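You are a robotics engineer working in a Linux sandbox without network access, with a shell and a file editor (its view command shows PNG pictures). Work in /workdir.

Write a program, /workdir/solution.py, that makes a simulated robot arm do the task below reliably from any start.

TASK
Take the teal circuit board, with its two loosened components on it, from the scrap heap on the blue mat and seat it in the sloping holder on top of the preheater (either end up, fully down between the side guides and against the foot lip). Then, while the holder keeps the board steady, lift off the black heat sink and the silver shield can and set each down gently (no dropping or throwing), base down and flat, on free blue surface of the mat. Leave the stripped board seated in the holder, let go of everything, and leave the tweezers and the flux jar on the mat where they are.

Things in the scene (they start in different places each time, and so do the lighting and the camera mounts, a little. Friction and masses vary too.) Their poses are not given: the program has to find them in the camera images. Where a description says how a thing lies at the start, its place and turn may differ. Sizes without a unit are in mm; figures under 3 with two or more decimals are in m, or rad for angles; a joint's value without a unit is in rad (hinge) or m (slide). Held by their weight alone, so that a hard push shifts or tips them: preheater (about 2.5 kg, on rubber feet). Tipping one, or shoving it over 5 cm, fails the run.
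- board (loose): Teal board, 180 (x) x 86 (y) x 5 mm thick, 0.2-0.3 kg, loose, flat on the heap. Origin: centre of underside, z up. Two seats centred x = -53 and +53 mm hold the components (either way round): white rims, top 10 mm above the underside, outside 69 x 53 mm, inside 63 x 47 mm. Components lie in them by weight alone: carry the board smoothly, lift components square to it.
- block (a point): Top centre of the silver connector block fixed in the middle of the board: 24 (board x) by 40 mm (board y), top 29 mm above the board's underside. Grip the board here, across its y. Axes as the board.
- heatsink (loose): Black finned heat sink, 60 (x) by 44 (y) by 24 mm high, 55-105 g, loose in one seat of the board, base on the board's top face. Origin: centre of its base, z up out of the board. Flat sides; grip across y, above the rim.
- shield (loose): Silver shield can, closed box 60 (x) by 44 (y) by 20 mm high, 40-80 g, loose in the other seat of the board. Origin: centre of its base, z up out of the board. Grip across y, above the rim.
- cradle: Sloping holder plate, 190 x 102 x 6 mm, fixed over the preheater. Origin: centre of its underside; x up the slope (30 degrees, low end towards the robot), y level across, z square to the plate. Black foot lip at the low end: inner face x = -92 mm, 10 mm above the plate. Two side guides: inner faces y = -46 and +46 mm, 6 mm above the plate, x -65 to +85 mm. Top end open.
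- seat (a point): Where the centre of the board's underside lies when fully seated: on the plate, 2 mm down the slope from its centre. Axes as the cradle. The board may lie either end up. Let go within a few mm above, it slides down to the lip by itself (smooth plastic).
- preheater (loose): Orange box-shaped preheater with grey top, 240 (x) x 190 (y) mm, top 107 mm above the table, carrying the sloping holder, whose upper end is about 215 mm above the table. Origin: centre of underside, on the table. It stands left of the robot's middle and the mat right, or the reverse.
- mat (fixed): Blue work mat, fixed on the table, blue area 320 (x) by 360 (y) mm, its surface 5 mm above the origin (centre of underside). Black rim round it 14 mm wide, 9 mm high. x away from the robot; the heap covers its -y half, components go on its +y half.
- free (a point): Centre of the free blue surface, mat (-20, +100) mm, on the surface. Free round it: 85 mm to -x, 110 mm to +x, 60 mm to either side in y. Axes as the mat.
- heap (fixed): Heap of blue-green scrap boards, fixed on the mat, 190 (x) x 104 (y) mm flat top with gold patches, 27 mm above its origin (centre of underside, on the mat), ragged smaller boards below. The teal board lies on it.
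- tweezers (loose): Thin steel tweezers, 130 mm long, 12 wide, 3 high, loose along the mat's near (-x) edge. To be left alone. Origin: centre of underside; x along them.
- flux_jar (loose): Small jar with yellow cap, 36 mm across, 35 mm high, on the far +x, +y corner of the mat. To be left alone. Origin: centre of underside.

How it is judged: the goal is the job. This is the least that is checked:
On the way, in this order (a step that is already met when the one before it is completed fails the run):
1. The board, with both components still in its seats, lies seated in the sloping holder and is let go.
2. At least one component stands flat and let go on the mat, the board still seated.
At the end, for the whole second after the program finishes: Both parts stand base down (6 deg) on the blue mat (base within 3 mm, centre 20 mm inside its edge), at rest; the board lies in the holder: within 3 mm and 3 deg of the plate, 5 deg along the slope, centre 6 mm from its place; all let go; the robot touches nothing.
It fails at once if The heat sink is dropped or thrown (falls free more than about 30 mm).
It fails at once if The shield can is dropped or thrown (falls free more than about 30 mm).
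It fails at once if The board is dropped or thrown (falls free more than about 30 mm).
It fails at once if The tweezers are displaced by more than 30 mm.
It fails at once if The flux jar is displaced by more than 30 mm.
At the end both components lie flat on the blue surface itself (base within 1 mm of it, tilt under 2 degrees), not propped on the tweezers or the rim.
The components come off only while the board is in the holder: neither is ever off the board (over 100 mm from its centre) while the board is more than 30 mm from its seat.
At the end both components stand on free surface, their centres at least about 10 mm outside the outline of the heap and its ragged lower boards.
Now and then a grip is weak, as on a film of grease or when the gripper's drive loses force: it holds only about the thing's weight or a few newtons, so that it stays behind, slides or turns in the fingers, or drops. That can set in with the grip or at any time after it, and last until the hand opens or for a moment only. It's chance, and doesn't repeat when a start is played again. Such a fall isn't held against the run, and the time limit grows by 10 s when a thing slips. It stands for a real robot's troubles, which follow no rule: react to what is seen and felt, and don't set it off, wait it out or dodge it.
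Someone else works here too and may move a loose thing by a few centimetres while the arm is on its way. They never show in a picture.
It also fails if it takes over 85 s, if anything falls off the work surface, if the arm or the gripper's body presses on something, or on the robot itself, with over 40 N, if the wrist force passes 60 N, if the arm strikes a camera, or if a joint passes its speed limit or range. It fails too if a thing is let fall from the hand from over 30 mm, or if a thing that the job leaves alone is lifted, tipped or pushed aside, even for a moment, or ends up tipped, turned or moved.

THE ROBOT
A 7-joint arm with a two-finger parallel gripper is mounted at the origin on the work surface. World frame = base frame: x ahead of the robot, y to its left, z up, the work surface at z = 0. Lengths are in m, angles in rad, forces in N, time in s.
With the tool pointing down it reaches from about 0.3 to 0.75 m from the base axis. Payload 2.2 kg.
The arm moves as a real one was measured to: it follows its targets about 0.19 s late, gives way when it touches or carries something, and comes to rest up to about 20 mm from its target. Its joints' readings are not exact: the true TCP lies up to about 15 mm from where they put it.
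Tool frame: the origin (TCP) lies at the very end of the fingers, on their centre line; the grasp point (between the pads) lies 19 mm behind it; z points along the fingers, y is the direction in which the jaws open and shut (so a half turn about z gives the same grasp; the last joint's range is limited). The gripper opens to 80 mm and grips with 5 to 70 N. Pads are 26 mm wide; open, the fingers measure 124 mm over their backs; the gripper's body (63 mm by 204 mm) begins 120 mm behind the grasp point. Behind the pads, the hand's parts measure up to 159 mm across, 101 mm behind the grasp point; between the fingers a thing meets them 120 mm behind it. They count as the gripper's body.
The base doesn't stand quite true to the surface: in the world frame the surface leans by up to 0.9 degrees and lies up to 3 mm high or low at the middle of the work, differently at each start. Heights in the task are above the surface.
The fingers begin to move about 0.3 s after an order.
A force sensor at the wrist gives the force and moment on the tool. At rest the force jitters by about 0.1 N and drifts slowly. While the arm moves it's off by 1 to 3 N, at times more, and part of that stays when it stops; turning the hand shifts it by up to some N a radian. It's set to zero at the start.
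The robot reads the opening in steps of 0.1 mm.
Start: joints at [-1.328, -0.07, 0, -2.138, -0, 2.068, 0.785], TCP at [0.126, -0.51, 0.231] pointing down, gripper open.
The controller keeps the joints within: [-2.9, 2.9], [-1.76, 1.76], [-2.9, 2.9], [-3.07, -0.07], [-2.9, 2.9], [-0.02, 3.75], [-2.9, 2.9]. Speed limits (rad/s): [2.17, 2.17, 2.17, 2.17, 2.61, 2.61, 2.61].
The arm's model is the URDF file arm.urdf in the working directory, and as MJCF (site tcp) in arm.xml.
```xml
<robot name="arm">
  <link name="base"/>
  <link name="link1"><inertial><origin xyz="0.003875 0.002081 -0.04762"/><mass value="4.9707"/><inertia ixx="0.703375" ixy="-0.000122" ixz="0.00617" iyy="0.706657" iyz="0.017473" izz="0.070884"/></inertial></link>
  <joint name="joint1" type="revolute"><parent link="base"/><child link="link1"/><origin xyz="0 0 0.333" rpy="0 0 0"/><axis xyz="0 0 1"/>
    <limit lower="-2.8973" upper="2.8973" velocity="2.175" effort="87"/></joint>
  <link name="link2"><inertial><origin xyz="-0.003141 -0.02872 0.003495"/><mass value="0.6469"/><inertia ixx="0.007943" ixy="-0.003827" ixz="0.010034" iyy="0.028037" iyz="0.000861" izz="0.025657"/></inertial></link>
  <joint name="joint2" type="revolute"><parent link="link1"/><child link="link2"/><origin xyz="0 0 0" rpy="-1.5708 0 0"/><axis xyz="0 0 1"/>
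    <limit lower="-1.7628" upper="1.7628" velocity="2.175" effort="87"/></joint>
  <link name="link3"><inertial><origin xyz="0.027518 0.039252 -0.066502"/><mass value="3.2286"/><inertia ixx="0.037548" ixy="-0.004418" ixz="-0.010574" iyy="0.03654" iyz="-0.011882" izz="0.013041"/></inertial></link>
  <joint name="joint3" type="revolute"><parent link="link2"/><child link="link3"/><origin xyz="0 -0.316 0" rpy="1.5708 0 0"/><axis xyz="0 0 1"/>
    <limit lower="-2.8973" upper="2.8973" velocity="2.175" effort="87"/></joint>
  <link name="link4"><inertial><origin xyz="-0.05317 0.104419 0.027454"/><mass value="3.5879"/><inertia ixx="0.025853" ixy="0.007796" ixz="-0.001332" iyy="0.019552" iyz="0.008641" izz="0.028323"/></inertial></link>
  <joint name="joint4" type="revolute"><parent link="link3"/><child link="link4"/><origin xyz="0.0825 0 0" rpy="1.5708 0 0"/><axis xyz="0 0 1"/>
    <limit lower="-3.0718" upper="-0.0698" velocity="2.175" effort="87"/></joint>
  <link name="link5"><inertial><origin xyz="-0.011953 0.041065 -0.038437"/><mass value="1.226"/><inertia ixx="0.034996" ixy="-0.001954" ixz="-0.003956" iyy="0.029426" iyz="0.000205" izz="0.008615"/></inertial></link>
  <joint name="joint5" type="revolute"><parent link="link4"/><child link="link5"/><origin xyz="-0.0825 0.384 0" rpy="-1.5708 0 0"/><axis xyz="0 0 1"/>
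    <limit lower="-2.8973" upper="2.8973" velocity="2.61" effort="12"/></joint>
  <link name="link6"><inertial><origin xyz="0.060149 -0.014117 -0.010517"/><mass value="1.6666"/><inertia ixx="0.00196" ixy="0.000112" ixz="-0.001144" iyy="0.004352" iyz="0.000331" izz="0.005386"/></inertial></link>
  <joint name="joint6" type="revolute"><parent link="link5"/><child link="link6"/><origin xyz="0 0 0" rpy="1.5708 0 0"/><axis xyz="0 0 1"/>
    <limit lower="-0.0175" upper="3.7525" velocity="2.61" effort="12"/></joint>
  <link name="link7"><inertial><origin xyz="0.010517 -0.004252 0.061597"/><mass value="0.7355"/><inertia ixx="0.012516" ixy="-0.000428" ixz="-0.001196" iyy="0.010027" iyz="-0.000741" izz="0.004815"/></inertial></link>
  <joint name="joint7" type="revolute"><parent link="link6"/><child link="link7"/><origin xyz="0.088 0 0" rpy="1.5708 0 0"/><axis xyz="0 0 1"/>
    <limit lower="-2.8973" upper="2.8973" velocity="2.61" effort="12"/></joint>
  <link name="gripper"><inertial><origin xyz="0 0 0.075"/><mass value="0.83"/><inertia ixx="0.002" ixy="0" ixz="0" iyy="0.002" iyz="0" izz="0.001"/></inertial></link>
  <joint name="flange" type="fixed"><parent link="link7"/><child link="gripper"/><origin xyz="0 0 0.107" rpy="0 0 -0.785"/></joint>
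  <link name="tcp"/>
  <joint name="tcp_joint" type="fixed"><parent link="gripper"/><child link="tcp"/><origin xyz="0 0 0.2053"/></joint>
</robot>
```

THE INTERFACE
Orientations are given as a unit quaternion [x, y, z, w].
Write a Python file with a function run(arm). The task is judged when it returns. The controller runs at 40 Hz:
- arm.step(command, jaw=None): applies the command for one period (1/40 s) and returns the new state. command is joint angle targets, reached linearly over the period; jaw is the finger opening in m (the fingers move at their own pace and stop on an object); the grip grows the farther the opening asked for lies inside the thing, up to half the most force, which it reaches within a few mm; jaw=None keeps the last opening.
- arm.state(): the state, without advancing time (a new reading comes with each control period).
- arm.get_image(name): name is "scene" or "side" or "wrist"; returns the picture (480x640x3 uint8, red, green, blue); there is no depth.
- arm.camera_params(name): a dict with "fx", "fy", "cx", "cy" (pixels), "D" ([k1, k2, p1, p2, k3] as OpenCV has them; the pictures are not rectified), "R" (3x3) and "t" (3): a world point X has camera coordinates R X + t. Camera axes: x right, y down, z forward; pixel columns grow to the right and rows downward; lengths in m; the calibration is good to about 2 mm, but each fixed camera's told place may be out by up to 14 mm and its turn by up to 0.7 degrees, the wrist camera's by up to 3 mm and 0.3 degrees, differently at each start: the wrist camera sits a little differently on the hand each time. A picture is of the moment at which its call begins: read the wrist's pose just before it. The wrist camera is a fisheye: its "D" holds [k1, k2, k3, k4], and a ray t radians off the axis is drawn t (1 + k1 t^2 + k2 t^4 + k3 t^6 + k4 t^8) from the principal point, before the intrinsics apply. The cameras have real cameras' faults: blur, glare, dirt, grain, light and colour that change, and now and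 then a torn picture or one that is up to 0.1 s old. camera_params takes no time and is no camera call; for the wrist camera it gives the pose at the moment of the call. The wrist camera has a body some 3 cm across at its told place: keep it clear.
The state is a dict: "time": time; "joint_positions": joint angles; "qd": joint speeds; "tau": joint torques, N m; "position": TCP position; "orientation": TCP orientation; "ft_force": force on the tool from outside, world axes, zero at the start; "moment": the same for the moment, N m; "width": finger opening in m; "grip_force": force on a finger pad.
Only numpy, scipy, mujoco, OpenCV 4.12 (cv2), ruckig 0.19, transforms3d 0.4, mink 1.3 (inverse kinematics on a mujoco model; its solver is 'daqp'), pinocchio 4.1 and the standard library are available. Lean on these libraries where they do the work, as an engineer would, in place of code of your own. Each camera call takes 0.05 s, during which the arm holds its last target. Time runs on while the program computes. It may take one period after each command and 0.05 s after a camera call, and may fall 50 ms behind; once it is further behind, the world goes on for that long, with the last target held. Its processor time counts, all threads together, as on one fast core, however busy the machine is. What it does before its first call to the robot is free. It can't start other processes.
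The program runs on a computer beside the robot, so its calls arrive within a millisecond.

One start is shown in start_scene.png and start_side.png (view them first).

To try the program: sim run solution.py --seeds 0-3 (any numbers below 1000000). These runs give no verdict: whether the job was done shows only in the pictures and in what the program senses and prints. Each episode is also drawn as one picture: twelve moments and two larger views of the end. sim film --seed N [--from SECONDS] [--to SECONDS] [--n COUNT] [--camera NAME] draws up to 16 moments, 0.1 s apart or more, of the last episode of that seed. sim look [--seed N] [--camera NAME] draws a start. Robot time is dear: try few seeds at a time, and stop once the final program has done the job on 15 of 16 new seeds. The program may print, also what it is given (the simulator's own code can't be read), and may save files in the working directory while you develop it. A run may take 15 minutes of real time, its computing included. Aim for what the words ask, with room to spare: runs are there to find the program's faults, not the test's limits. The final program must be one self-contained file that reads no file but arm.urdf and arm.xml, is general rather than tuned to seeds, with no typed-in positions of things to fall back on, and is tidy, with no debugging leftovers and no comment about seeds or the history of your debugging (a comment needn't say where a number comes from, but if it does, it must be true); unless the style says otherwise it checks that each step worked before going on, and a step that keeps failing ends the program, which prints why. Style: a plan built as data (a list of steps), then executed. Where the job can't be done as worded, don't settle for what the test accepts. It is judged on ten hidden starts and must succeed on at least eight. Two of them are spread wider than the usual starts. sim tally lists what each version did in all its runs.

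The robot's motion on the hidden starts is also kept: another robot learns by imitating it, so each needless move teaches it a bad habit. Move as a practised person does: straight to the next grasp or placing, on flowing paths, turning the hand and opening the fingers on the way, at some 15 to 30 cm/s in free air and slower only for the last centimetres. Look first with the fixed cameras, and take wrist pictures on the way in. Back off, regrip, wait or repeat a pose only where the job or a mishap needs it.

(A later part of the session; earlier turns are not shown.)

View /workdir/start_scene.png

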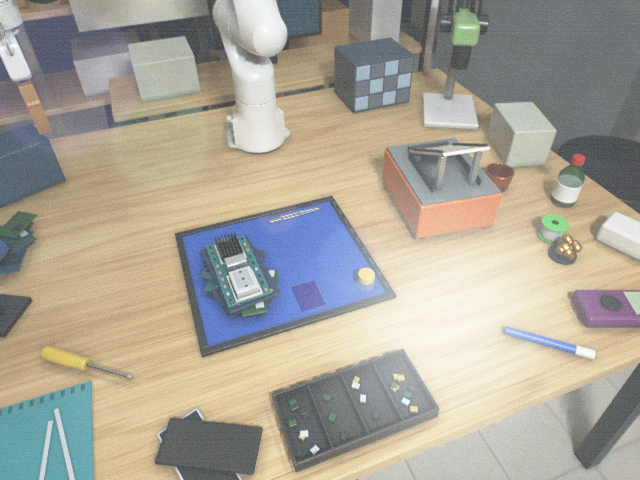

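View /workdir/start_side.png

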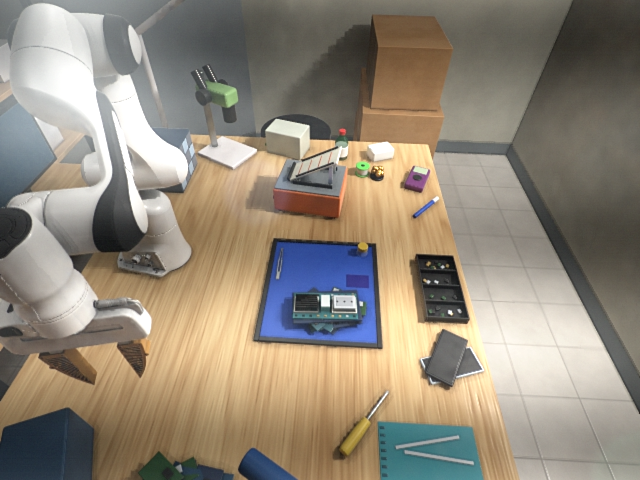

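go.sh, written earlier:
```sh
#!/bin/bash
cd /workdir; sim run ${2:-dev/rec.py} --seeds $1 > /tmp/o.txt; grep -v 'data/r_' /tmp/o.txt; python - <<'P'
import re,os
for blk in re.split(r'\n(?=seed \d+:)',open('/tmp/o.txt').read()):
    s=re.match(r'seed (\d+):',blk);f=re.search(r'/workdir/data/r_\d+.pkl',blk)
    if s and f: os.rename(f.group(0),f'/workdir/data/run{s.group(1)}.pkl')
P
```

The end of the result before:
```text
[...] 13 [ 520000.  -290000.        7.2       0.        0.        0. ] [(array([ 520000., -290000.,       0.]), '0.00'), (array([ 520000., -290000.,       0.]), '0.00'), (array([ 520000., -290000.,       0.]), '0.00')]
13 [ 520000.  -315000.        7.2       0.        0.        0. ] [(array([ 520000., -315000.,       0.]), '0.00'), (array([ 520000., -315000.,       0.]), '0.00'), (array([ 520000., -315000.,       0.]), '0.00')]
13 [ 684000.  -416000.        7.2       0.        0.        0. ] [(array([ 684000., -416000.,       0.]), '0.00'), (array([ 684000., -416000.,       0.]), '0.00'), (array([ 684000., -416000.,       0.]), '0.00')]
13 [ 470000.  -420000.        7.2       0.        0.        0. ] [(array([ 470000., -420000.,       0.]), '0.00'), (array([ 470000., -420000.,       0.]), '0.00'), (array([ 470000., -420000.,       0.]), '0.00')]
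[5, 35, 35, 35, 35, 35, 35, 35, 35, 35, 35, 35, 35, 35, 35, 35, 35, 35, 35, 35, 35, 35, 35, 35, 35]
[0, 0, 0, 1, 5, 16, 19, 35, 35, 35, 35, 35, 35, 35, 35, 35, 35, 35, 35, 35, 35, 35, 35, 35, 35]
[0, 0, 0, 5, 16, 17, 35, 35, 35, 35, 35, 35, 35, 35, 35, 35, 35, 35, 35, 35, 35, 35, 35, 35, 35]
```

```bash
cd /workdir; export OMP_NUM_THREADS=1; python - <<'E'
import sys;sys.path.insert(0,'dev');from ed import edit
edit(("group=name not in SUPPORTS,","group=layer,"),
("            self.first[name] = len(colours)\n","            self.first[name] = len(colours)\n            layer = 0 if name in SUPPORTS else 2 if name in HAND_PARTS else 1\n"),
("SUPPORTS = ('table', 'mat', 'heap', 'holder')","SUPPORTS, HAND_PARTS = ('table', 'mat', 'heap', 'holder'), ('left', 'right', 'palm')"),
("np.eye(6, dtype=np.uint8)[[1, 0]]","np.array([[0, 1, 1, 0, 0, 0], [1, 0, 0, 0, 0, 0]], np.uint8)"),
("""        top = np.array([x, y, 0.3])
        drop = mujoco.mj_ray(self.model, self.data, top, np.array([0, 0, -1.]), None, True, -1, geom, normal)
        if geom[0] >= self.first['left'] or normal[2] < 0.5:
            drop, normal = top[2], np.array([0, 0, 1.])
""","""        top, not_hand = np.array([x, y, 0.3]), np.array([1, 1, 0, 0, 0, 0], np.uint8)
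        drop = mujoco.mj_ray(self.model, self.data, top, np.array([0, 0, -1.]), not_hand, True, -1, geom, normal)
"""))
E
cat > dev/t11.py <<'E'
from util import *
import solution as S
def mk(L,i,name):
    pic=Picture(*L['pics'][i][1]);f=min([f for f in L['fits']],key=lambda f:abs(f['pic']-i));j=Job();h=j.hand
    h.state=dict(time=0,position=pic.hand[:3,3],orientation=Rotation.from_matrix((pic.hand@FLIP)[:3,:3]).as_quat());h.speed=h.travelled=0;h.picture=lambda c:pic
    j.riding=dict(f['riding']);j.tracks={k:Track(v) for k,v in f['scene'].items() if k not in j.riding};j.tracks[name]=Track(pic.hand@shift(20,30));j.origin=pic.hand@shift(90,90);return j
for sd,i,n in[(900,12,'board'),(900,13,'board'),(900,14,'board'),(3,38,'heatsink'),(3,39,'heatsink'),(900,-1,'shield'),(900,-2,'heatsink'),(2,-2,'heatsink'),(3,-2,'heatsink'),(2,-1,'shield'),(3,-1,'shield')]:
    L=pickle.load(open(f'/workdir/data/run{sd}.pkl','rb'));i%=len(L['pics']);j=mk(L,i,n);t=time.perf_counter();of=j.refine;R=[]
    def rf(p,poses,name,*a):
        r=of(p,poses,name,*a)
        if name==n: R.append((round(r[1],2),round(j.vision.scan([p],j.loaded({**poses,name:r[0]}),name,grid(),3)[1],2),show(r[0])[:2].round().tolist()))
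        return r
    j.refine=rf
    print(sd,i,n,j.find(n),show(j.where(n)),j.done,'%.2f'%(time.perf_counter()-t),[(float(a),float(b),c) for a,b,c in R])
E
python dev/t11.py
cat > dev/t12.py <<'E'
from util import *
src=open('/workdir/dev/t10.py').read();exec(src[:src.index('def build')]);rng=np.random.default_rng(0)
for sd,i,pic,poses,B,held in items:
    if not held: continue
    j=Job();h=j.hand;h.state=dict(time=0);h.speed=.03;h.travelled=0;j.riding={k:inv(poses['board'])@poses[k] for k in('heatsink','shield')}
    def trial(T):
        j.tracks={k:Track(v) for k,v in poses.items() if k not in j.riding};j.tracks['holder']=Track(T);list(j.sight(pic,'holder'));t=j.tracks['holder'];return t.pose if t.sightings else None
    T0=trial(poses['holder'])
    if T0 is None: print('miss');continue
    res=[]
    for k in range(16):
        a=k*np.pi/8;r=rng.uniform(15,40);T=trial(T0@shift(r*np.cos(a),r*np.sin(a),0,rng.uniform(-5,5)))
        res.append('-' if T is None else '.' if apart(T,T0)<.004 else str(show(inv(T0)@T)[[0,1]].round()))
    print(sd,i,show(inv(T0@SLOPE)@poses['board'])[:3],show(inv(T0)@poses['holder'])[:3],''.join(res))
E
python dev/t12.py
```

```text
900 12 board True [ 528.1 -301.    40.4   13.3   -0.3   -0.5] set() 0.64 [(0.03, 0.6800000071525574, [466.0, -421.0]), (0.05, 0.38999998569488525, [653.0, -426.0]), (0.0, 0.0, [413.0, -410.0]), (0.09, 0.6600000262260437, [477.0, -421.0]), (0.7, 0.7099999785423279, [528.0, -301.0]), (0.04, 0.6399999856948853, [512.0, -415.0]), (0.01, 0.25999999046325684, [600.0, -189.0])]
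900 13 board True [ 528.1 -301.5   40.9   13.2    0.    -0.2] set() 0.71 [(0.08, 0.6800000071525574, [468.0, -416.0]), (0.68, 0.7200000286102295, [528.0, -301.0]), (0.02, 0.6600000262260437, [492.0, -418.0]), (0.62, 0.7099999785423279, [528.0, -301.0]), (0.08, 0.5600000023841858, [394.0, -418.0]), (0.0, 0.5, [398.0, -165.0]), (0.02, 0.18000000715255737, [582.0, -180.0])]
900 14 board True [ 527.8 -301.9   39.7   13.    -0.3    0.5] set() 0.73 [(0.23, 0.6000000238418579, [372.0, -413.0]), (0.1, 0.6899999976158142, [450.0, -416.0]), (0.02, 0.6399999856948853, [483.0, -415.0]), (0.01, 0.5899999737739563, [366.0, -145.0]), (0.67, 0.6899999976158142, [528.0, -302.0]), (0.67, 0.699999988079071, [528.0, -302.0]), (0.05, 0.20999999344348907, [586.0, -169.0])]
3 38 heatsink True [621.6 286.7  21.4   1.4  -1.9  -0.2] {'heatsink'} 0.52 [(0.5, 0.7900000214576721, [622.0, 287.0]), (0.5, 0.7900000214576721, [622.0, 287.0]), (0.0, 0.5799999833106995, [594.0, 354.0]), (0.0, 0.5799999833106995, [761.0, 297.0]), (0.0, 0.20000000298023224, [533.0, 473.0]), (0.37, 0.5899999737739563, [697.0, 485.0]), (0.04, 0.3499999940395355, [702.0, 371.0])]
3 39 heatsink True [621.7 286.9  21.3   1.4  -1.9  -0.1] {'heatsink'} 0.52 [(0.51, 0.7900000214576721, [622.0, 287.0]), (0.0, 0.5600000023841858, [594.0, 355.0]), (0.51, 0.7900000214576721, [622.0, 287.0]), (0.0, 0.5899999737739563, [761.0, 300.0]), (0.47, 0.6000000238418579, [694.0, 481.0]), (0.0, 0.05999999865889549, [532.0, 487.0]), (0.01, 0.28999999165534973, [718.0, 369.0])]
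900 59 shield True [487.5 -89.3  12.1  -4.6   0.3   0.6] {'shield'} 0.48 [(0.0, 0.6299999952316284, [576.0, -67.0]), (0.04, 0.5, [538.0, -60.0]), (0.12, 0.5899999737739563, [642.0, 3.0]), (0.71, 0.6800000071525574, [487.0, -89.0]), (0.16, 0.5799999833106995, [697.0, -65.0]), (0.03, 0.5600000023841858, [677.0, -204.0]), (0.06, 0.4399999976158142, [585.0, -4.0])]
900 58 heatsink True [560.2 -85.2  11.8  -4.5  -0.7   0.1] {'heatsink'} 0.51 [(0.59, 0.8899999856948853, [560.0, -85.0]), (0.0, 0.699999988079071, [399.0, -88.0]), (0.0, 0.8199999928474426, [441.0, -125.0]), (0.0, 0.6800000071525574, [399.0, -54.0]), (0.0, 0.0, [411.0, -154.0]), (0.0, 0.6499999761581421, [419.0, -96.0]), (0.0, 0.3100000023841858, [598.0, 17.0])]
2 52 heatsink True [568.5 -73.4   9.4  -2.9  -0.8   0. ] {'heatsink'} 0.52 [(0.55, 0.8399999737739563, [569.0, -73.0]), (0.58, 0.8399999737739563, [569.0, -73.0]), (0.0, 0.44999998807907104, [411.0, -73.0]), (0.0, 0.0, [401.0, 31.0]), (0.0, 0.38999998569488525, [425.0, -3.0]), (0.0, 0.7200000286102295, [383.0, -163.0]), (0.0, 0.07000000029802322, [592.0, 36.0])]
3 53 heatsink False [556.  306.3  75.8   2.6  -1.2   0.4] set() 0.52 [(0.26, 0.4000000059604645, [464.0, 482.0]), (0.3, 0.7400000095367432, [619.0, 290.0]), (0.0, 0.6200000047683716, [458.0, 246.0]), (0.0, 0.03999999910593033, [460.0, 330.0]), (0.26, 0.4000000059604645, [464.0, 482.0]), (0.3, 0.7400000095367432, [619.0, 290.0]), (0.0, 0.3799999952316284, [616.0, 364.0])]
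2 53 shield True [486.5 -59.5   7.8  -3.7   0.2   0.5] {'shield'} 0.47 [(0.17, 0.699999988079071, [576.0, 40.0]), (0.23, 0.7300000190734863, [621.0, 44.0]), (0.15, 0.6299999952316284, [682.0, 41.0]), (0.0, 0.8199999928474426, [453.0, 16.0]), (0.91, 0.699999988079071, [486.0, -60.0]), (0.08, 0.6299999952316284, [557.0, 38.0]), (0.06, 0.6600000262260437, [573.0, 28.0])]
3 54 shield False [561.4 312.3  19.6   2.5  -1.4   0.2] set() 0.46 [(0.27, 0.7200000286102295, [550.0, 391.0]), (0.22, 0.7400000095367432, [560.0, 391.0]), (0.1, 0.7400000095367432, [563.0, 391.0]), (0.13, 0.1899999976158142, [515.0, 326.0]), (0.27, 0.6000000238418579, [654.0, 397.0]), (0.15, 0.7400000095367432, [606.0, 394.0]), (0.08, 0.5, [626.0, 377.0])]
0 28 [ -33.3 -109.7   58.2] [ 2.9  2.9 -2.9] ........[-34.   1.].......
0 29 [-16.9 -63.6  62. ] [ 2.5  3.3 -4.2] ................
0 30 [-16.  -14.9  56. ] [-0.7 -1.3 -0.1] ................
0 33 [ 6.8 -2.7 18.1] [ 0.1 -0.2  0.1] ................
0 36 [ 5.7 -1.1 16. ] [ 0.1 -0.4  0.1] ...........[-6. -0.]....
1 16 [ -0.9 111.1  40.1] [-2.7 -1.  -5.7] ................
1 17 [ 2.6 57.9 55.4] [-1.3  2.  -0.3] ................
1 18 [-5.2  9.9 50.8] [-0.1  1.  -0.1] .....[-7.  0.][-13.   1.].......-.
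1 20 [ 8.4  1.2 19.6] [ 0.1  0.7 -0.1] .....[-7.  1.].[-7.  1.]..[-6.  0.].....
1 22 [5.9 0.9 7.5] [ 1.6  0.4 -0. ] -.............-.
2 25 [-9.5  5.1 53. ] [-0.7  2.1 -0.3] .....[-9.  0.].[-17.   0.].[-19.   1.].....[16. -5.]
2 26 [-6.3 -0.3 38. ] [-0.6  2.1 -0.4] ......[-13.   0.][-8.  0.]..[-16.   0.][-5.  0.]....
2 28 [ 7.7 -0.  15.8] [ 0.1  2.4 -0.1] ................
3 17 [-20.  102.9  52.8] [-3.3  0.7 -1.7] ........[-35.  -0.][-35.  -0.]......
3 18 [-10.2  51.   60.3] [-1.   1.2 -0.3] ................
3 19 [-8.   3.1 49.7] [-0.3  0.8 -0. ] ..........[-13.   0.]...-.
3 21 [ 8.1  0.3 16.1] [0.1 0.8 0. ] ................
```

```bash
cd /workdir; export OMP_NUM_THREADS=1; python - <<'E'
import sys;sys.path.insert(0,'dev');from ed import edit
edit(("        if share < SURE:\n            yield\n            rough","        if share < SURE + 0.25 * (name == 'holder'):      # its long edges match even when it is shifted\n            yield\n            rough"),
("offsets = np.arange(-0.16, 0.161, 0.04)","offsets = np.linspace(-0.144, 0.144, 9)"),
("[:6]] + [self.origin]","[:20]] + [self.origin]"),
("results.append((share + likeness, T))","results.append((share + likeness - 0.5 * np.hypot(T[0, 3] - x, T[1, 3] - y), T))"),
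("score < 1.05","score < 1.08"),
("""        self.centring = self""","""        if self.misfit()[2] > 4.5 and not self.stood_high:
            self.stood_high = True
            raise Mishap('the board came down on a guide or the lip', back_off=True)
        self.centring = self"""),
("        self.slid = False\n","        self.slid = self.stood_high = False\n"))
E
python dev/t12.py; dev/go.sh 1-6
```

```text
0 28 [ -33.3 -109.7   58.2] [ 2.9  2.9 -2.9] ........[-34.   1.].......
0 29 [-16.9 -63.6  62. ] [ 2.5  3.3 -4.2] ................
0 30 [-16.  -14.9  56. ] [-0.7 -1.3 -0.1] ................
0 33 [ 6.8 -2.7 18.1] [ 0.1 -0.2  0.1] ................
0 36 [ 5.7 -1.1 16. ] [ 0.1 -0.4  0.1] ................
1 16 [ -0.9 111.1  40.1] [-2.7 -1.  -5.7] ................
1 17 [ 2.1 58.  56. ] [-1.9  2.2 -0. ] ................
1 18 [-5.2  9.9 50.8] [-0.1  1.  -0.1] .....[-7.  0.][-13.   1.].......-.
1 20 [ 8.4  1.2 19.6] [ 0.1  0.7 -0.1] .....[-7.  1.].[-7.  1.]..[-6.  0.].....
1 22 [5.9 0.9 7.5] [ 1.6  0.4 -0. ] -.............-.
2 25 [-9.5  5.1 53. ] [-0.7  2.1 -0.3] .....[-9.  0.].........[16. -5.]
2 26 [-6.3 -0.3 38. ] [-0.6  2.1 -0.4] .......[-8.  0.]...[-5.  0.]....
2 28 [ 7.7 -0.  15.8] [ 0.1  2.4 -0.1] ................
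3 17 [-20.  102.9  52.8] [-3.3  0.7 -1.7] ................
3 18 [-11.1  51.1  61.1] [-2.1  1.4 -0. ] ................
3 19 [-8.   3.1 49.7] [-0.3  0.8 -0. ] ..............-.
3 21 [ 8.1  0.3 16.1] [0.1 0.8 0. ] ................
seed 1: ran (24.79 s, 1.14 s of it while the program computed)
  peaks (forces smoothed over 0.04 s; joint_speed as a share of its limit): {'wrist_N': 7.43, 'joint_speed': 0.41}
  printed:
    contact [ 3.6  0.4 -1.6  0.2 -0.1  0.2]
    seated [-0.5  0.9 -4.3 -0.1 -0.2 -0.4]
    contact [ 36.8 100.    7.2  -0.1  -0.2  -0.1]
    likeness 0.6097035
    contact [-41.2 100.5   5.8   0.1  -0.2  -0. ]
    likeness 0.5415549
    Done: the board is seated and both components stand on the mat.
seed 2: ran (26.69 s, 1.14 s of it while the program computed)
  peaks (forces smoothed over 0.04 s; joint_speed as a share of its limit): {'wrist_N': 10.16, 'joint_speed': 0.51}; upsets: ['preheater was moved 19 mm at 7.9 s']
  printed:
    8.3 s: the holder has been moved
    10.1 s: the board came down on a guide or the lip
    contact [ 5.5  0.   5.6  0.1 -0.   0. ]
    seated [-1.6 -0.5  4.3 -0.  -0.5 -0.1]
    contact [35.9 99.5  4.1 -0.2 -0.1 -0.1]
    likeness 0.81145114
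    contact [-42.7  99.5   5.9  -0.1  -0.2  -0.1]
    likeness 0.6857143
    Done: the board is seated and both components stand on the mat.
seed 3: ran (28.29 s, 1.09 s of it while the program computed)
  peaks (forces smoothed over 0.04 s; joint_speed as a share of its limit): {'wrist_N': 5.6, 'joint_speed': 0.49}; upsets: ['preheater was moved 25 mm at 6.6 s']
  printed:
    contact [ 3.2  1.3 -1.1 -1.3 -0.  -0.5]
    seated [-1.2  1.6 -2.4 -0.2 -0.3 -0.6]
    contact [ 36.3 101.    7.4  -0.   -0.1   0.1]
    likeness 0.7543307
    19.7 s: the grip gave way
    21.1 s: the grip gave way
    contact [-42.8  99.6   7.2  -0.1  -0.2  -0.1]
    likeness 0.5927094
    Done: the board is seated and both components stand on the mat.
seed 4: ran (24.86 s, 0.86 s of it while the program computed)
  peaks (forces smoothed over 0.04 s; joint_speed as a share of its limit): {'wrist_N': 9.35, 'joint_speed': 0.49}
  printed:
    contact [ 4.4  1.3 -2.6 -0.1 -0.4  0.3]
    seated [ 0.3  2.2 -1.7  0.2 -0.5  0.5]
    contact [36.  99.6  5.1  0.  -0.1  0. ]
    likeness 0.72302926
    contact [-43.   99.6   5.   -0.2  -0.2  -0. ]
    likeness 0.73883855
    Done: the board is seated and both components stand on the mat.
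seed 5: ran (25.02 s, 1.15 s of it while the program computed)
  peaks (forces smoothed over 0.04 s; joint_speed as a share of its limit): {'wrist_N': 6.96, 'joint_speed': 0.39}
  printed:
    contact [ 4.2  0.6 -0.5 -0.4 -0.3 -0.1]
    seated [-1.5  1.  -1.8  0.4 -0.5 -0.1]
    contact [ 36.6 100.8   7.6  -0.1  -0.1   0.1]
    likeness 0.68547493
    contact [-41.4 100.4   8.7  -0.1  -0.2  -0. ]
    likeness 0.5471148
    Done: the board is seated and both components stand on the mat.
seed 6: ran (22.36 s, 0.88 s of it while the program computed)
  peaks (forces smoothed over 0.04 s; joint_speed as a share of its limit): {'wrist_N': 9.02, 'joint_speed': 0.51}
  printed:
    contact [ 3.8 -0.3 -1.  -0.1 -0.1  0. ]
    seated [-0.   0.6 -0.8  0.1 -0.3  0.1]
    contact [ 36.6 100.    5.5   0.   -0.1   0.2]
    likeness 0.7109322
    contact [-41.8  99.7   5.5  -0.2  -0.2  -0. ]
    likeness 0.679026
    Done: the board is seated and both components stand on the mat.
seed 1 drawn, picture: /workdir/pics/film_33_1.png
seed 2 drawn, picture: /workdir/pics/film_33_2.png
seed 3 drawn, picture: /workdir/pics/film_33_3.png
seed 4 drawn, picture: /workdir/pics/film_33_4.png
seed 5 drawn, picture: /workdir/pics/film_33_5.png
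seed 6 drawn, picture: /workdir/pics/film_33_6.png
6 run
```

```bash
cd /workdir; export OMP_NUM_THREADS=1; sed -i 's/^for f in L\[.fits.\]:/best={}\nfor f in L["fits"]:\n    key=(f["pic"],f["name"])\n    if key not in best or f["share"]>best[key]["share"]+.08: best[key]=f\nfor f in best.values():/; s/ {f\[.ms.\]:.0f}ms//' dev/log.py; python dev/log.py 2 0 6.5 13.5 | grep -v '\*'; python dev/log.py 3 2 18.8 23; python dev/log.py 1 0 5.5 10.5| grep -v '\*'
```

View /workdir/pics/film_33_5.png

```text
6.86    #18 holder [440.9 247.2 170.2  -9.   -0.3  -0.2] sh 0.52 v 0.22
7.13    #19 holder [438.3 247.5 179.7  -9.6   0.1   0. ] sh 0.36 v 0.22
7.41 == until
7.41 == line
7.41    #20 holder [445.8 253.1 165.6  -7.    0.    0. ] sh 0.61 v 0.23
7.68    #21 holder [449.4 249.6 165.6  -9.7   0.    0. ] sh 0.67 v 0.15
7.96 == until
7.96 == line
7.96    #22 holder [449.6 249.  165.8  -9.6   0.    0. ] sh 0.64 v 0.09
8.23 == touch
8.23    #23 holder [466.4 239.7 165.7  -9.6   0.    0. ] sh 0.58 v 0.08
8.26 == recover
8.26 == hold
8.26 == until
8.66 == travel
8.73 == until
8.73 == line
8.73    #24 holder [464.5 240.5 168.2  -9.6   0.1   0.1] sh 0.61 v 0.07
9.01    #25 holder [464.2 240.4 168.2  -9.5   0.1   0.1] sh 0.82 v 0.04
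9.16 == until
9.16 == line
9.28    #26 holder [464.3 240.8 168.3  -9.5   0.1   0.1] sh 0.69 v 0.10
9.43 == touch
9.56    #27 holder [464.2 240.7 168.3  -9.7   0.1   0.1] sh 0.49 v 0.05
9.83    #28 holder [464.1 240.5 168.3  -9.7   0.1   0.1] sh 0.50 v 0.01
10.11    #29 holder [464.1 240.4 168.2  -9.8   0.1   0.1] sh 0.43 v 0.02
10.13 == hold
10.13 == recover
10.13 == hold
10.13 == until
10.53 == travel
10.61    #30 holder [464.1 240.6 168.3  -9.7   0.1   0.1] sh 0.43 v 0.05
10.63 == until
10.63 == line
10.88    #31 holder [464.1 240.7 168.3  -9.6   0.1   0.1] sh 0.71 v 0.10
11.06 == until
11.06 == line
11.16    #32 holder [464.3 240.8 168.3  -9.5   0.1   0.1] sh 0.71 v 0.07
11.43    #33 holder [464.2 240.7 168.3  -9.7   0.1   0.1] sh 0.43 v 0.06
11.46 == touch
11.71    #34 holder [464.2 240.6 168.3  -9.7   0.1   0.1] sh 0.49 v 0.00
11.98    #35 holder [464.1 240.5 168.3  -9.8   0.1   0.1] sh 0.53 v 0.03
12.11 == hold
12.11 == release
12.11 == until
12.48 == hold
12.48 == until
12.56 == until
12.63    #36 board [459.8 242.7 171.8  -9.  -30.4  -0.1] sh 0.74 v 0.01
12.63    #36 holder [463.8 243.  168.3  -8.9   0.1   0.1] sh 0.51 v 0.00
12.91 == line
12.91    #37 board [460.3 242.7 171.1  -9.1 -30.4   0.1] sh 0.78 v 0.00
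12.91    #37 holder [463.8 243.  168.3  -8.8   0.1   0.1] sh 0.54 v 0.00
13.18    #38 board [460.5 242.7 170.9  -9.1 -30.3   0.1] sh 0.73 v 0.01
13.23 == until
13.23 == line
13.46    #39 board [460.3 242.  171.2  -9.1 -30.4   0.1] sh 0.63 v 0.13
18.84 [ 631.4 -290.4  209.2   -6.4  -31.4   -0.2] v0 lag[0.1 0.8 1.5] e4 F[-0.8  0.2 -0.4] w61.5 g0 
18.89 [ 631.5 -290.3  209.1   -6.4  -31.3   -0.2] v0 lag[-0.   0.6  1.7] e4 F[-0.4  0.3 -0.4] w56.8 g0 
18.94 == until
18.94 [ 631.6 -290.   208.9   -6.4  -31.3   -0.2] v1 lag[-0.2  0.4  1.8] e5 F[-0.4  0.2 -0.1] w51.8 g0 
18.99 [ 631.8 -289.7  208.8   -6.4  -31.3   -0.2] v1 lag[-0.3  0.1  2. ] e5 F[-0.5  0.2 -0.5] w46.9 g0 X
19.04 [ 631.9 -289.6  208.6   -6.4  -31.3   -0.2] v0 lag[-0.5 -0.1  2.1] e5 F[-1.4  0.1  0.4] w41.9 g16 X
19.07 == hold
19.09 [ 631.9 -289.6  208.7   -6.4  -31.3   -0.2] v0 lag[0. 0. 0.] e3 F[-1.2  0.3 -0.1] w41.6 g35 
19.14    #41 board [ 594.6 -286.4  171.8   -6.2  -31.6   -0.4] sh 0.70 v 0.00
19.19 [ 631.8 -289.8  208.6   -6.4  -31.3   -0.1] v0 lag[ 0.1  0.1 -0. ] e11 F[-0.6  0.4  0.2] w41.6 g35 
19.24 [ 631.7 -290.   208.7   -6.4  -31.3   -0.1] v0 lag[0.2 0.3 0.1] e8 F[-0.  -0.3 -0.1] w42.1 g11 
19.27 == hold
19.27 == line
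19.29 == release
19.29 == until
19.29 [ 631.7 -290.1  209.    -6.4  -31.3   -0.1] v1 lag[-0.   0.5  0.2] e4 F[-0.7 -0.2 -0.8] w43.7 g2 
19.34 [ 631.8 -290.2  209.9   -6.3  -31.3   -0.2] v2 lag[-0.   0.6 -0.3] e5 F[-0.7 -0.3 -0.9] w43.8 g2 
19.39 [ 631.9 -290.2  210.8   -6.3  -31.4   -0.2] v1 lag[-0.2  0.7 -1.4] e4 F[-1.  -0.2 -0.3] w43.7 g2 
19.44 [ 632.  -290.   210.8   -6.3  -31.4   -0.2] v0 lag[-0.3  0.5 -1.8] e2 F[-1.1 -0.4 -0.6] w43.8 g2 
19.49 [ 632.1 -289.7  210.7   -6.3  -31.4   -0.2] v1 lag[-0.4  0.3 -1.7] e3 F[-0.6 -0.6 -0.1] w43.8 g2 
19.54 [ 632.3 -289.3  210.6   -6.3  -31.4   -0.2] v1 lag[-0.5 -0.1 -1.6] e5 F[-0.4 -0.3 -0.5] w43.8 g2 
19.59 [ 632.4 -289.   210.4   -6.3  -31.4   -0.1] v1 lag[-0.6 -0.5 -1.6] e5 F[-0.5 -0.2 -0.4] w44.4 g0 
19.62 == hold
19.62 == until
19.64 [ 632.5 -288.7  210.3   -6.3  -31.4   -0.1] v1 lag[0. 0. 0.] e3 F[-0.5 -0.1 -0.2] w47.7 g0 
19.69 == recover
19.69 == hold
19.69 == until
19.69 [ 632.5 -288.5  210.1   -6.3  -31.3   -0.1] v1 lag[-0.1 -0.3  0.1] e9 F[-0.3  0.  -0.3] w52.3 g0 
19.74 [ 632.5 -288.5  210.    -6.3  -31.3   -0.1] v0 lag[-0.1 -0.3  0.3] e12 F[-0.4 -0.1 -0.4] w57.0 g0 
19.77 == line
19.79 [ 632.4 -288.7  210.    -6.3  -31.3   -0.1] v0 lag[ 0.  -0.2  0.3] e13 F[-0.3 -0.3 -0.2] w61.9 g0 
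19.84 == until
19.84 == until
19.84 == line
19.84    #42 board [ 594.5 -286.5  171.9   -6.2  -31.6   -0.5] sh 0.71 v 0.00
19.89 [ 632.4 -288.7  210.1   -6.3  -31.3   -0.1] v0 lag[ 0.  -0.1  0.3] e2 F[-0.5 -0.1 -0.4] w68.9 g0 
19.94 [ 632.4 -288.7  210.1   -6.3  -31.3   -0.1] v0 lag[ 0.  -0.1  0.3] e2 F[-0.6  0.1 -0.2] w69.6 g0 
19.99 [ 632.6 -288.8  210.1   -6.3  -31.4   -0.1] v0 lag[-0.1 -0.1  0.3] e6 F[-0.6  0.2 -0.1] w69.9 g0 
20.04 [ 632.8 -288.9  210.3   -6.2  -31.5   -0.2] v1 lag[-0.4 -0.1  0.1] e8 F[-0.8  0.1 -0.2] w70.0 g0 
20.09 [ 633.  -289.   210.2   -6.2  -31.5   -0.3] v0 lag[-0.8 -0.1  0.1] e9 F[-0.6  0.1 -0.5] w70.0 g0 
20.14 [ 633.  -289.2  210.    -6.1  -31.6   -0.4] v1 lag[-1.1 -0.   0.3] e8 F[-0.8 -0.1 -0.8] w70.0 g0 
20.19 [ 632.9 -289.4  209.7   -6.1  -31.6   -0.5] v1 lag[-1.3 -0.   0.6] e7 F[-0.7 -0.1 -0.5] w67.9 g0 
20.24 [ 632.7 -289.6  209.3   -6.1  -31.6   -0.5] v1 lag[-1.3  0.1  1. ] e5 F[-0.9 -0.1 -0.6] w63.8 g0 
20.29 [ 632.5 -289.8  209.1   -6.   -31.6   -0.6] v1 lag[-1.3  0.2  1.3] e6 F[-1.1  0.1 -0.9] w59.2 g0 
20.34 [ 632.4 -290.1  208.9   -6.   -31.6   -0.6] v1 lag[-1.1  0.4  1.5] e6 F[-1.1  0.  -0.3] w54.2 g0 
20.37 == until
20.39 [ 632.2 -290.4  208.9   -6.1  -31.6   -0.6] v1 lag[-1.   0.7  1.6] e6 F[-1.  -0.2 -0.7] w49.3 g0 X
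20.44 [ 632.1 -290.6  208.8   -6.1  -31.5   -0.6] v0 lag[-0.8  1.   1.7] e6 F[-0.9 -0.1 -0.5] w44.3 g0 X
20.49 == hold
20.49 [ 632.  -290.6  208.7   -6.1  -31.5   -0.5] v0 lag[-0.7  1.1  1.7] e6 F[-0.6 -0.   0.1] w40.4 g35 X
20.57    #43 board [ 594.4 -286.6  172.2   -6.3  -31.7   -0.5] sh 0.68 v 0.00
20.59 [ 632.  -290.6  208.7   -6.1  -31.5   -0.5] v0 lag[0. 0. 0.] e6 F[-0.2  0.4  0.3] w40.3 g35 
20.64 [ 632.  -290.7  208.7   -6.1  -31.5   -0.5] v0 lag[0.  0.1 0. ] e4 F[-0.4  0.5  0.2] w40.7 g27 
20.69 == hold
20.69 == line
20.69 [ 632.  -290.8  208.9   -6.1  -31.5   -0.5] v0 lag[0.  0.2 0. ] e2 F[-0.9 -0.1 -1.3] w41.7 g17 
20.72 == release
20.72 == until
20.74 [ 631.9 -291.   209.3   -6.1  -31.5   -0.6] v1 lag[-0.2  0.3  0. ] e1 F[-1.1 -0.4 -1.4] w41.8 g16 
20.79 [ 631.8 -291.2  210.1   -6.1  -31.6   -0.6] v2 lag[-0.   0.5 -0.7] e4 F[-1.1 -0.1 -0.8] w41.8 g16 
20.84 [ 631.8 -291.2  210.3   -6.1  -31.6   -0.6] v0 lag[ 0.   0.6 -1.2] e3 F[-0.4 -0.6 -0.9] w41.8 g16 
20.89 [ 631.7 -291.1  210.1   -6.2  -31.6   -0.6] v0 lag[ 0.1  0.6 -1.1] e2 F[-0.6 -0.2 -0.9] w41.8 g16 
20.94 [ 631.9 -290.9  210.1   -6.1  -31.6   -0.6] v1 lag[ 0.   0.4 -1.1] e3 F[-0.4  0.1 -0.8] w41.8 g16 
20.99 [ 632.  -290.5  210.    -6.1  -31.6   -0.5] v1 lag[-0.1  0.1 -1.1] e3 F[-0.6  0.2 -1. ] w41.8 g16 
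21.04 [ 632.2 -290.2  210.    -6.1  -31.6   -0.5] v1 lag[-0.2 -0.3 -1.1] e3 F[-0.7  0.3 -1.2] w44.0 g0 
21.07 == hold
21.07 == until
21.09 [ 632.3 -289.9  209.9   -6.1  -31.6   -0.5] v0 lag[0. 0. 0.] e2 F[-0.7 -0.2 -0.5] w48.0 g0 
21.14 == recover
21.14 == hold
21.14 == until
21.14 [ 632.3 -289.7  209.9   -6.1  -31.6   -0.4] v0 lag[-0.1 -0.2  0.1] e5 F[-0.5  0.2 -0.5] w52.6 g0 
21.19 [ 632.3 -289.8  209.8   -6.1  -31.6   -0.4] v0 lag[-0.1 -0.3  0.1] e6 F[-0.5  0.2 -0.7] w57.5 g0 
21.22 == line
21.24 [ 632.2 -289.9  209.9   -6.2  -31.6   -0.4] v0 lag[-0.  -0.1  0.1] e7 F[-0.8  0.2 -0.2] w62.5 g0 
21.29 == until
21.29 == until
21.29 == line
21.29    #44 board [ 594.4 -286.6  172.1   -6.3  -31.8   -0.5] sh 0.66 v 0.00
21.34 [ 632.3 -289.9  209.9   -6.2  -31.6   -0.4] v0 lag[-0.  -0.1  0.1] e2 F[-0.7 -0.1 -0.6] w69.0 g0 
21.39 [ 632.2 -289.9  209.9   -6.1  -31.6   -0.4] v0 lag[ 0.  -0.1  0.2] e2 F[-0.6 -0.1 -0.2] w69.6 g0 
21.44 [ 632.3 -289.8  209.8   -6.1  -31.6   -0.4] v0 lag[-0.1 -0.1  0.2] e3 F[-0.7  0.1 -0.2] w69.9 g0 
21.49 [ 632.3 -289.7  209.7   -6.1  -31.6   -0.4] v0 lag[-0.2 -0.2  0.4] e4 F[-0.4  0.2 -0.2] w70.0 g0 
21.54 [ 632.3 -289.7  209.6   -6.1  -31.6   -0.5] v0 lag[-0.4 -0.2  0.6] e5 F[-1.   0.  -0.4] w70.0 g0 
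21.59 [ 632.3 -289.8  209.4   -6.2  -31.7   -0.5] v0 lag[-0.6 -0.1  0.9] e4 F[-0.9 -0.1 -0.2] w70.0 g0 
21.64 [ 632.2 -289.9  209.1   -6.2  -31.7   -0.5] v1 lag[-0.7  0.1  1.3] e5 F[-0.7 -0.  -0.4] w67.9 g0 
21.69 [ 632.1 -289.9  208.9   -6.2  -31.7   -0.5] v0 lag[-0.8  0.2  1.6] e5 F[-0.6  0.1 -0.3] w63.8 g0 
21.74 [ 632.1 -289.9  208.8   -6.2  -31.7   -0.5] v0 lag[-0.8  0.2  1.9] e6 F[-0.4 -0.1 -0.3] w59.2 g0 
21.79 [ 632.  -290.   208.8   -6.1  -31.7   -0.6] v0 lag[-0.9  0.3  1.9] e6 F[-0.5  0.  -0.3] w54.2 g0 
21.82 == until
21.84 [ 631.9 -290.2  208.7   -6.1  -31.7   -0.6] v0 lag[-0.8  0.5  2. ] e6 F[-0.6 -0.1 -0.1] w49.3 g0 X
21.89 [ 631.8 -290.4  208.7   -6.   -31.7   -0.6] v0 lag[-0.7  0.6  2. ] e6 F[-0.3  0.4 -0. ] w44.3 g0 X
21.94 == hold
21.94 [ 631.8 -290.4  208.7   -6.   -31.7   -0.6] v0 lag[-0.6  0.8  2. ] e6 F[-0.3  0.1  0.1] w40.4 g35 X
22.02    #45 board [ 594.5 -286.6  172.1   -6.4  -31.9   -0.5] sh 0.68 v 0.00
22.04 [ 631.8 -290.4  208.7   -6.1  -31.7   -0.6] v0 lag[-0. -0.  0.] e3 F[-0.1  0.3  0.2] w40.3 g35 
22.09 [ 631.7 -290.5  208.7   -6.1  -31.7   -0.6] v0 lag[0.  0.  0.1] e1 F[-0.3  0.2  0.2] w40.3 g35 
22.14 [ 631.7 -290.5  208.9   -6.   -31.7   -0.6] v1 lag[-0.  0.  0.] e1 F[-0.5 -0.2 -1.3] w40.3 g35 
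22.19 [ 631.6 -290.8  209.4   -6.   -31.7   -0.7] v1 lag[-0.2  0.2 -0. ] e2 F[-0.3  0.  -1.2] w40.3 g35 
22.24 [ 631.2 -291.1  210.5   -6.   -31.7   -0.8] v3 lag[-0.4  0.6 -0.1] e4 F[-0.6  0.  -1.3] w40.3 g35 
22.29 == travel
22.29    #46 board [ 594.6 -286.6  172.2   -6.3  -31.9   -0.6] sh 0.68 v 0.03
22.34 [ 629.1 -291.   214.6   -6.1  -31.8   -0.9] v6 lag[-0.9  1.1 -0.1] e6 F[-1.6  1.3 -0.6] w40.3 g35 
22.39 [ 627.5 -290.7  217.4   -6.1  -31.8   -0.9] v7 lag[-1.1  1.   0.2] e7 F[-0.8  0.6 -1.7] w40.3 g35 
22.44 [ 625.4 -290.1  220.3   -6.1  -31.7   -0.8] v8 lag[-1.4  0.8  0.6] e7 F[-0.4 -0.5 -0.8] w40.3 g35 
22.49 [ 622.9 -289.1  223.5   -6.   -31.7   -0.8] v8 lag[-1.2  0.6  0.9] e5 F[-1.3 -0.4  0. ] w40.3 g35 
22.54 [ 620.4 -287.   226.6   -6.   -31.5   -0.8] v9 lag[-0.9  0.5  1.1] e4 F[-0.3 -1.3  0.3] w40.3 g35 
22.59 [ 618.  -283.   229.3   -5.9  -31.3   -0.8] v11 lag[-0.6  0.4  0.9] e3 F[-0.5 -2.3  0.2] w40.3 g35 
22.64 [ 615.8 -276.6  231.3   -5.8  -30.9   -0.7] v15 lag[-0.2  0.3  0.5] e3 F[-0.6 -1.5  0.7] w40.3 g35 
22.69 [ 613.8 -267.6  232.5   -5.7  -30.5   -0.7] v20 lag[-0.   0.2 -0.1] e3 F[-0.9 -2.2  1.4] w40.3 g35 
22.74 [ 611.7 -256.9  232.9   -5.6  -29.9   -0.6] v23 lag[ 0.1  0.2 -0.6] e3 F[ 0.9 -0.4 -0.4] w40.3 g35 
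22.79 [ 609.7 -244.7  232.5   -5.4  -29.2   -0.6] v26 lag[ 0.4  0.5 -1. ] e4 F[-0.1  0.1 -0.5] w40.3 g35 
22.84 [ 607.9 -231.1  231.8   -5.2  -28.5   -0.5] v28 lag[ 0.5  0.6 -1.3] e6 F[-0.4 -1.1 -0.9] w40.3 g35 
22.89 [ 606.4 -216.7  230.6   -5.   -27.8   -0.5] v29 lag[ 0.3 -0.2 -1.4] e9 F[-2.3  0.1 -0.7] w40.3 g35 
22.94 [ 604.8 -202.2  229.2   -4.8  -27.1   -0.4] v29 lag[-0.  -1.3 -1.1] e10 F[-0.4 -0.6  2. ] w40.3 g35 
22.99 [ 603.1 -188.   227.5   -4.6  -26.3   -0.4] v28 lag[-0.1 -2.1 -0.7] e8 F[ 0.5 -0.7 -1.4] w40.3 g35 
6.26    #13 holder [ 504.4 -260.5  175.4   -0.9    0.1    0.2] sh 0.74 v 0.21
6.53    #14 holder [ 502.9 -261.3  175.1   -1.     0.4    0.1] sh 0.76 v 0.20
6.81    #15 holder [ 500.6 -261.7  175.7   -0.8    0.1   -0.2] sh 0.76 v 0.22
6.98 == until
6.98 == line
7.08    #16 holder [ 498.3 -263.   175.5   -0.5    0.2   -0.1] sh 0.82 v 0.20
7.36    #17 holder [ 495.  -262.9  175.6   -0.7    0.2   -0.2] sh 0.88 v 0.13
7.43 == until
7.43 == line
7.63    #18 holder [ 495.5 -262.5  175.5   -1.     0.2   -0.2] sh 0.45 v 0.09
7.66 == touch
7.91    #19 holder [ 495.8 -262.3  175.5   -1.1    0.2   -0.2] sh 0.72 v 0.02
8.18    #20 holder [ 495.9 -262.2  175.4   -1.2    0.2   -0.2] sh 0.69 v 0.02
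8.46    #21 holder [ 496.  -262.2  175.4   -1.     0.2   -0.2] sh 0.34 v 0.03
8.56 == hold
8.56 == release
8.56 == until
8.96 == hold
8.96 == until
9.03 == until
9.11    #22 board [ 497.6 -262.1  170.6   -0.2  -30.2   -0.6] sh 0.67 v 0.02
9.11    #22 holder [ 495.5 -262.9  175.2   -0.3    0.2   -0.2] sh 0.52 v 0.02
9.38    #23 board [ 497.4 -262.2  171.    -0.2  -30.1   -0.6] sh 0.71 v 0.01
9.38    #23 holder [ 495.6 -263.2  175.1   -0.2    0.2   -0.2] sh 0.52 v 0.01
9.66 == line
9.66    #24 board [ 497.3 -262.2  171.2   -0.2  -30.    -0.7] sh 0.69 v 0.00
9.66    #24 holder [ 495.7 -263.   175.    -0.2    0.2   -0.2] sh 0.54 v 0.00
9.93    #25 board [ 497.3 -262.2  171.3   -0.1  -30.    -0.8] sh 0.69 v 0.02
10.01 == until
10.01 == line
10.21    #26 board [ 497.5 -262.7  171.4   -0.2  -29.8   -0.8] sh 0.62 v 0.13
10.31 == until
10.31 == line
```

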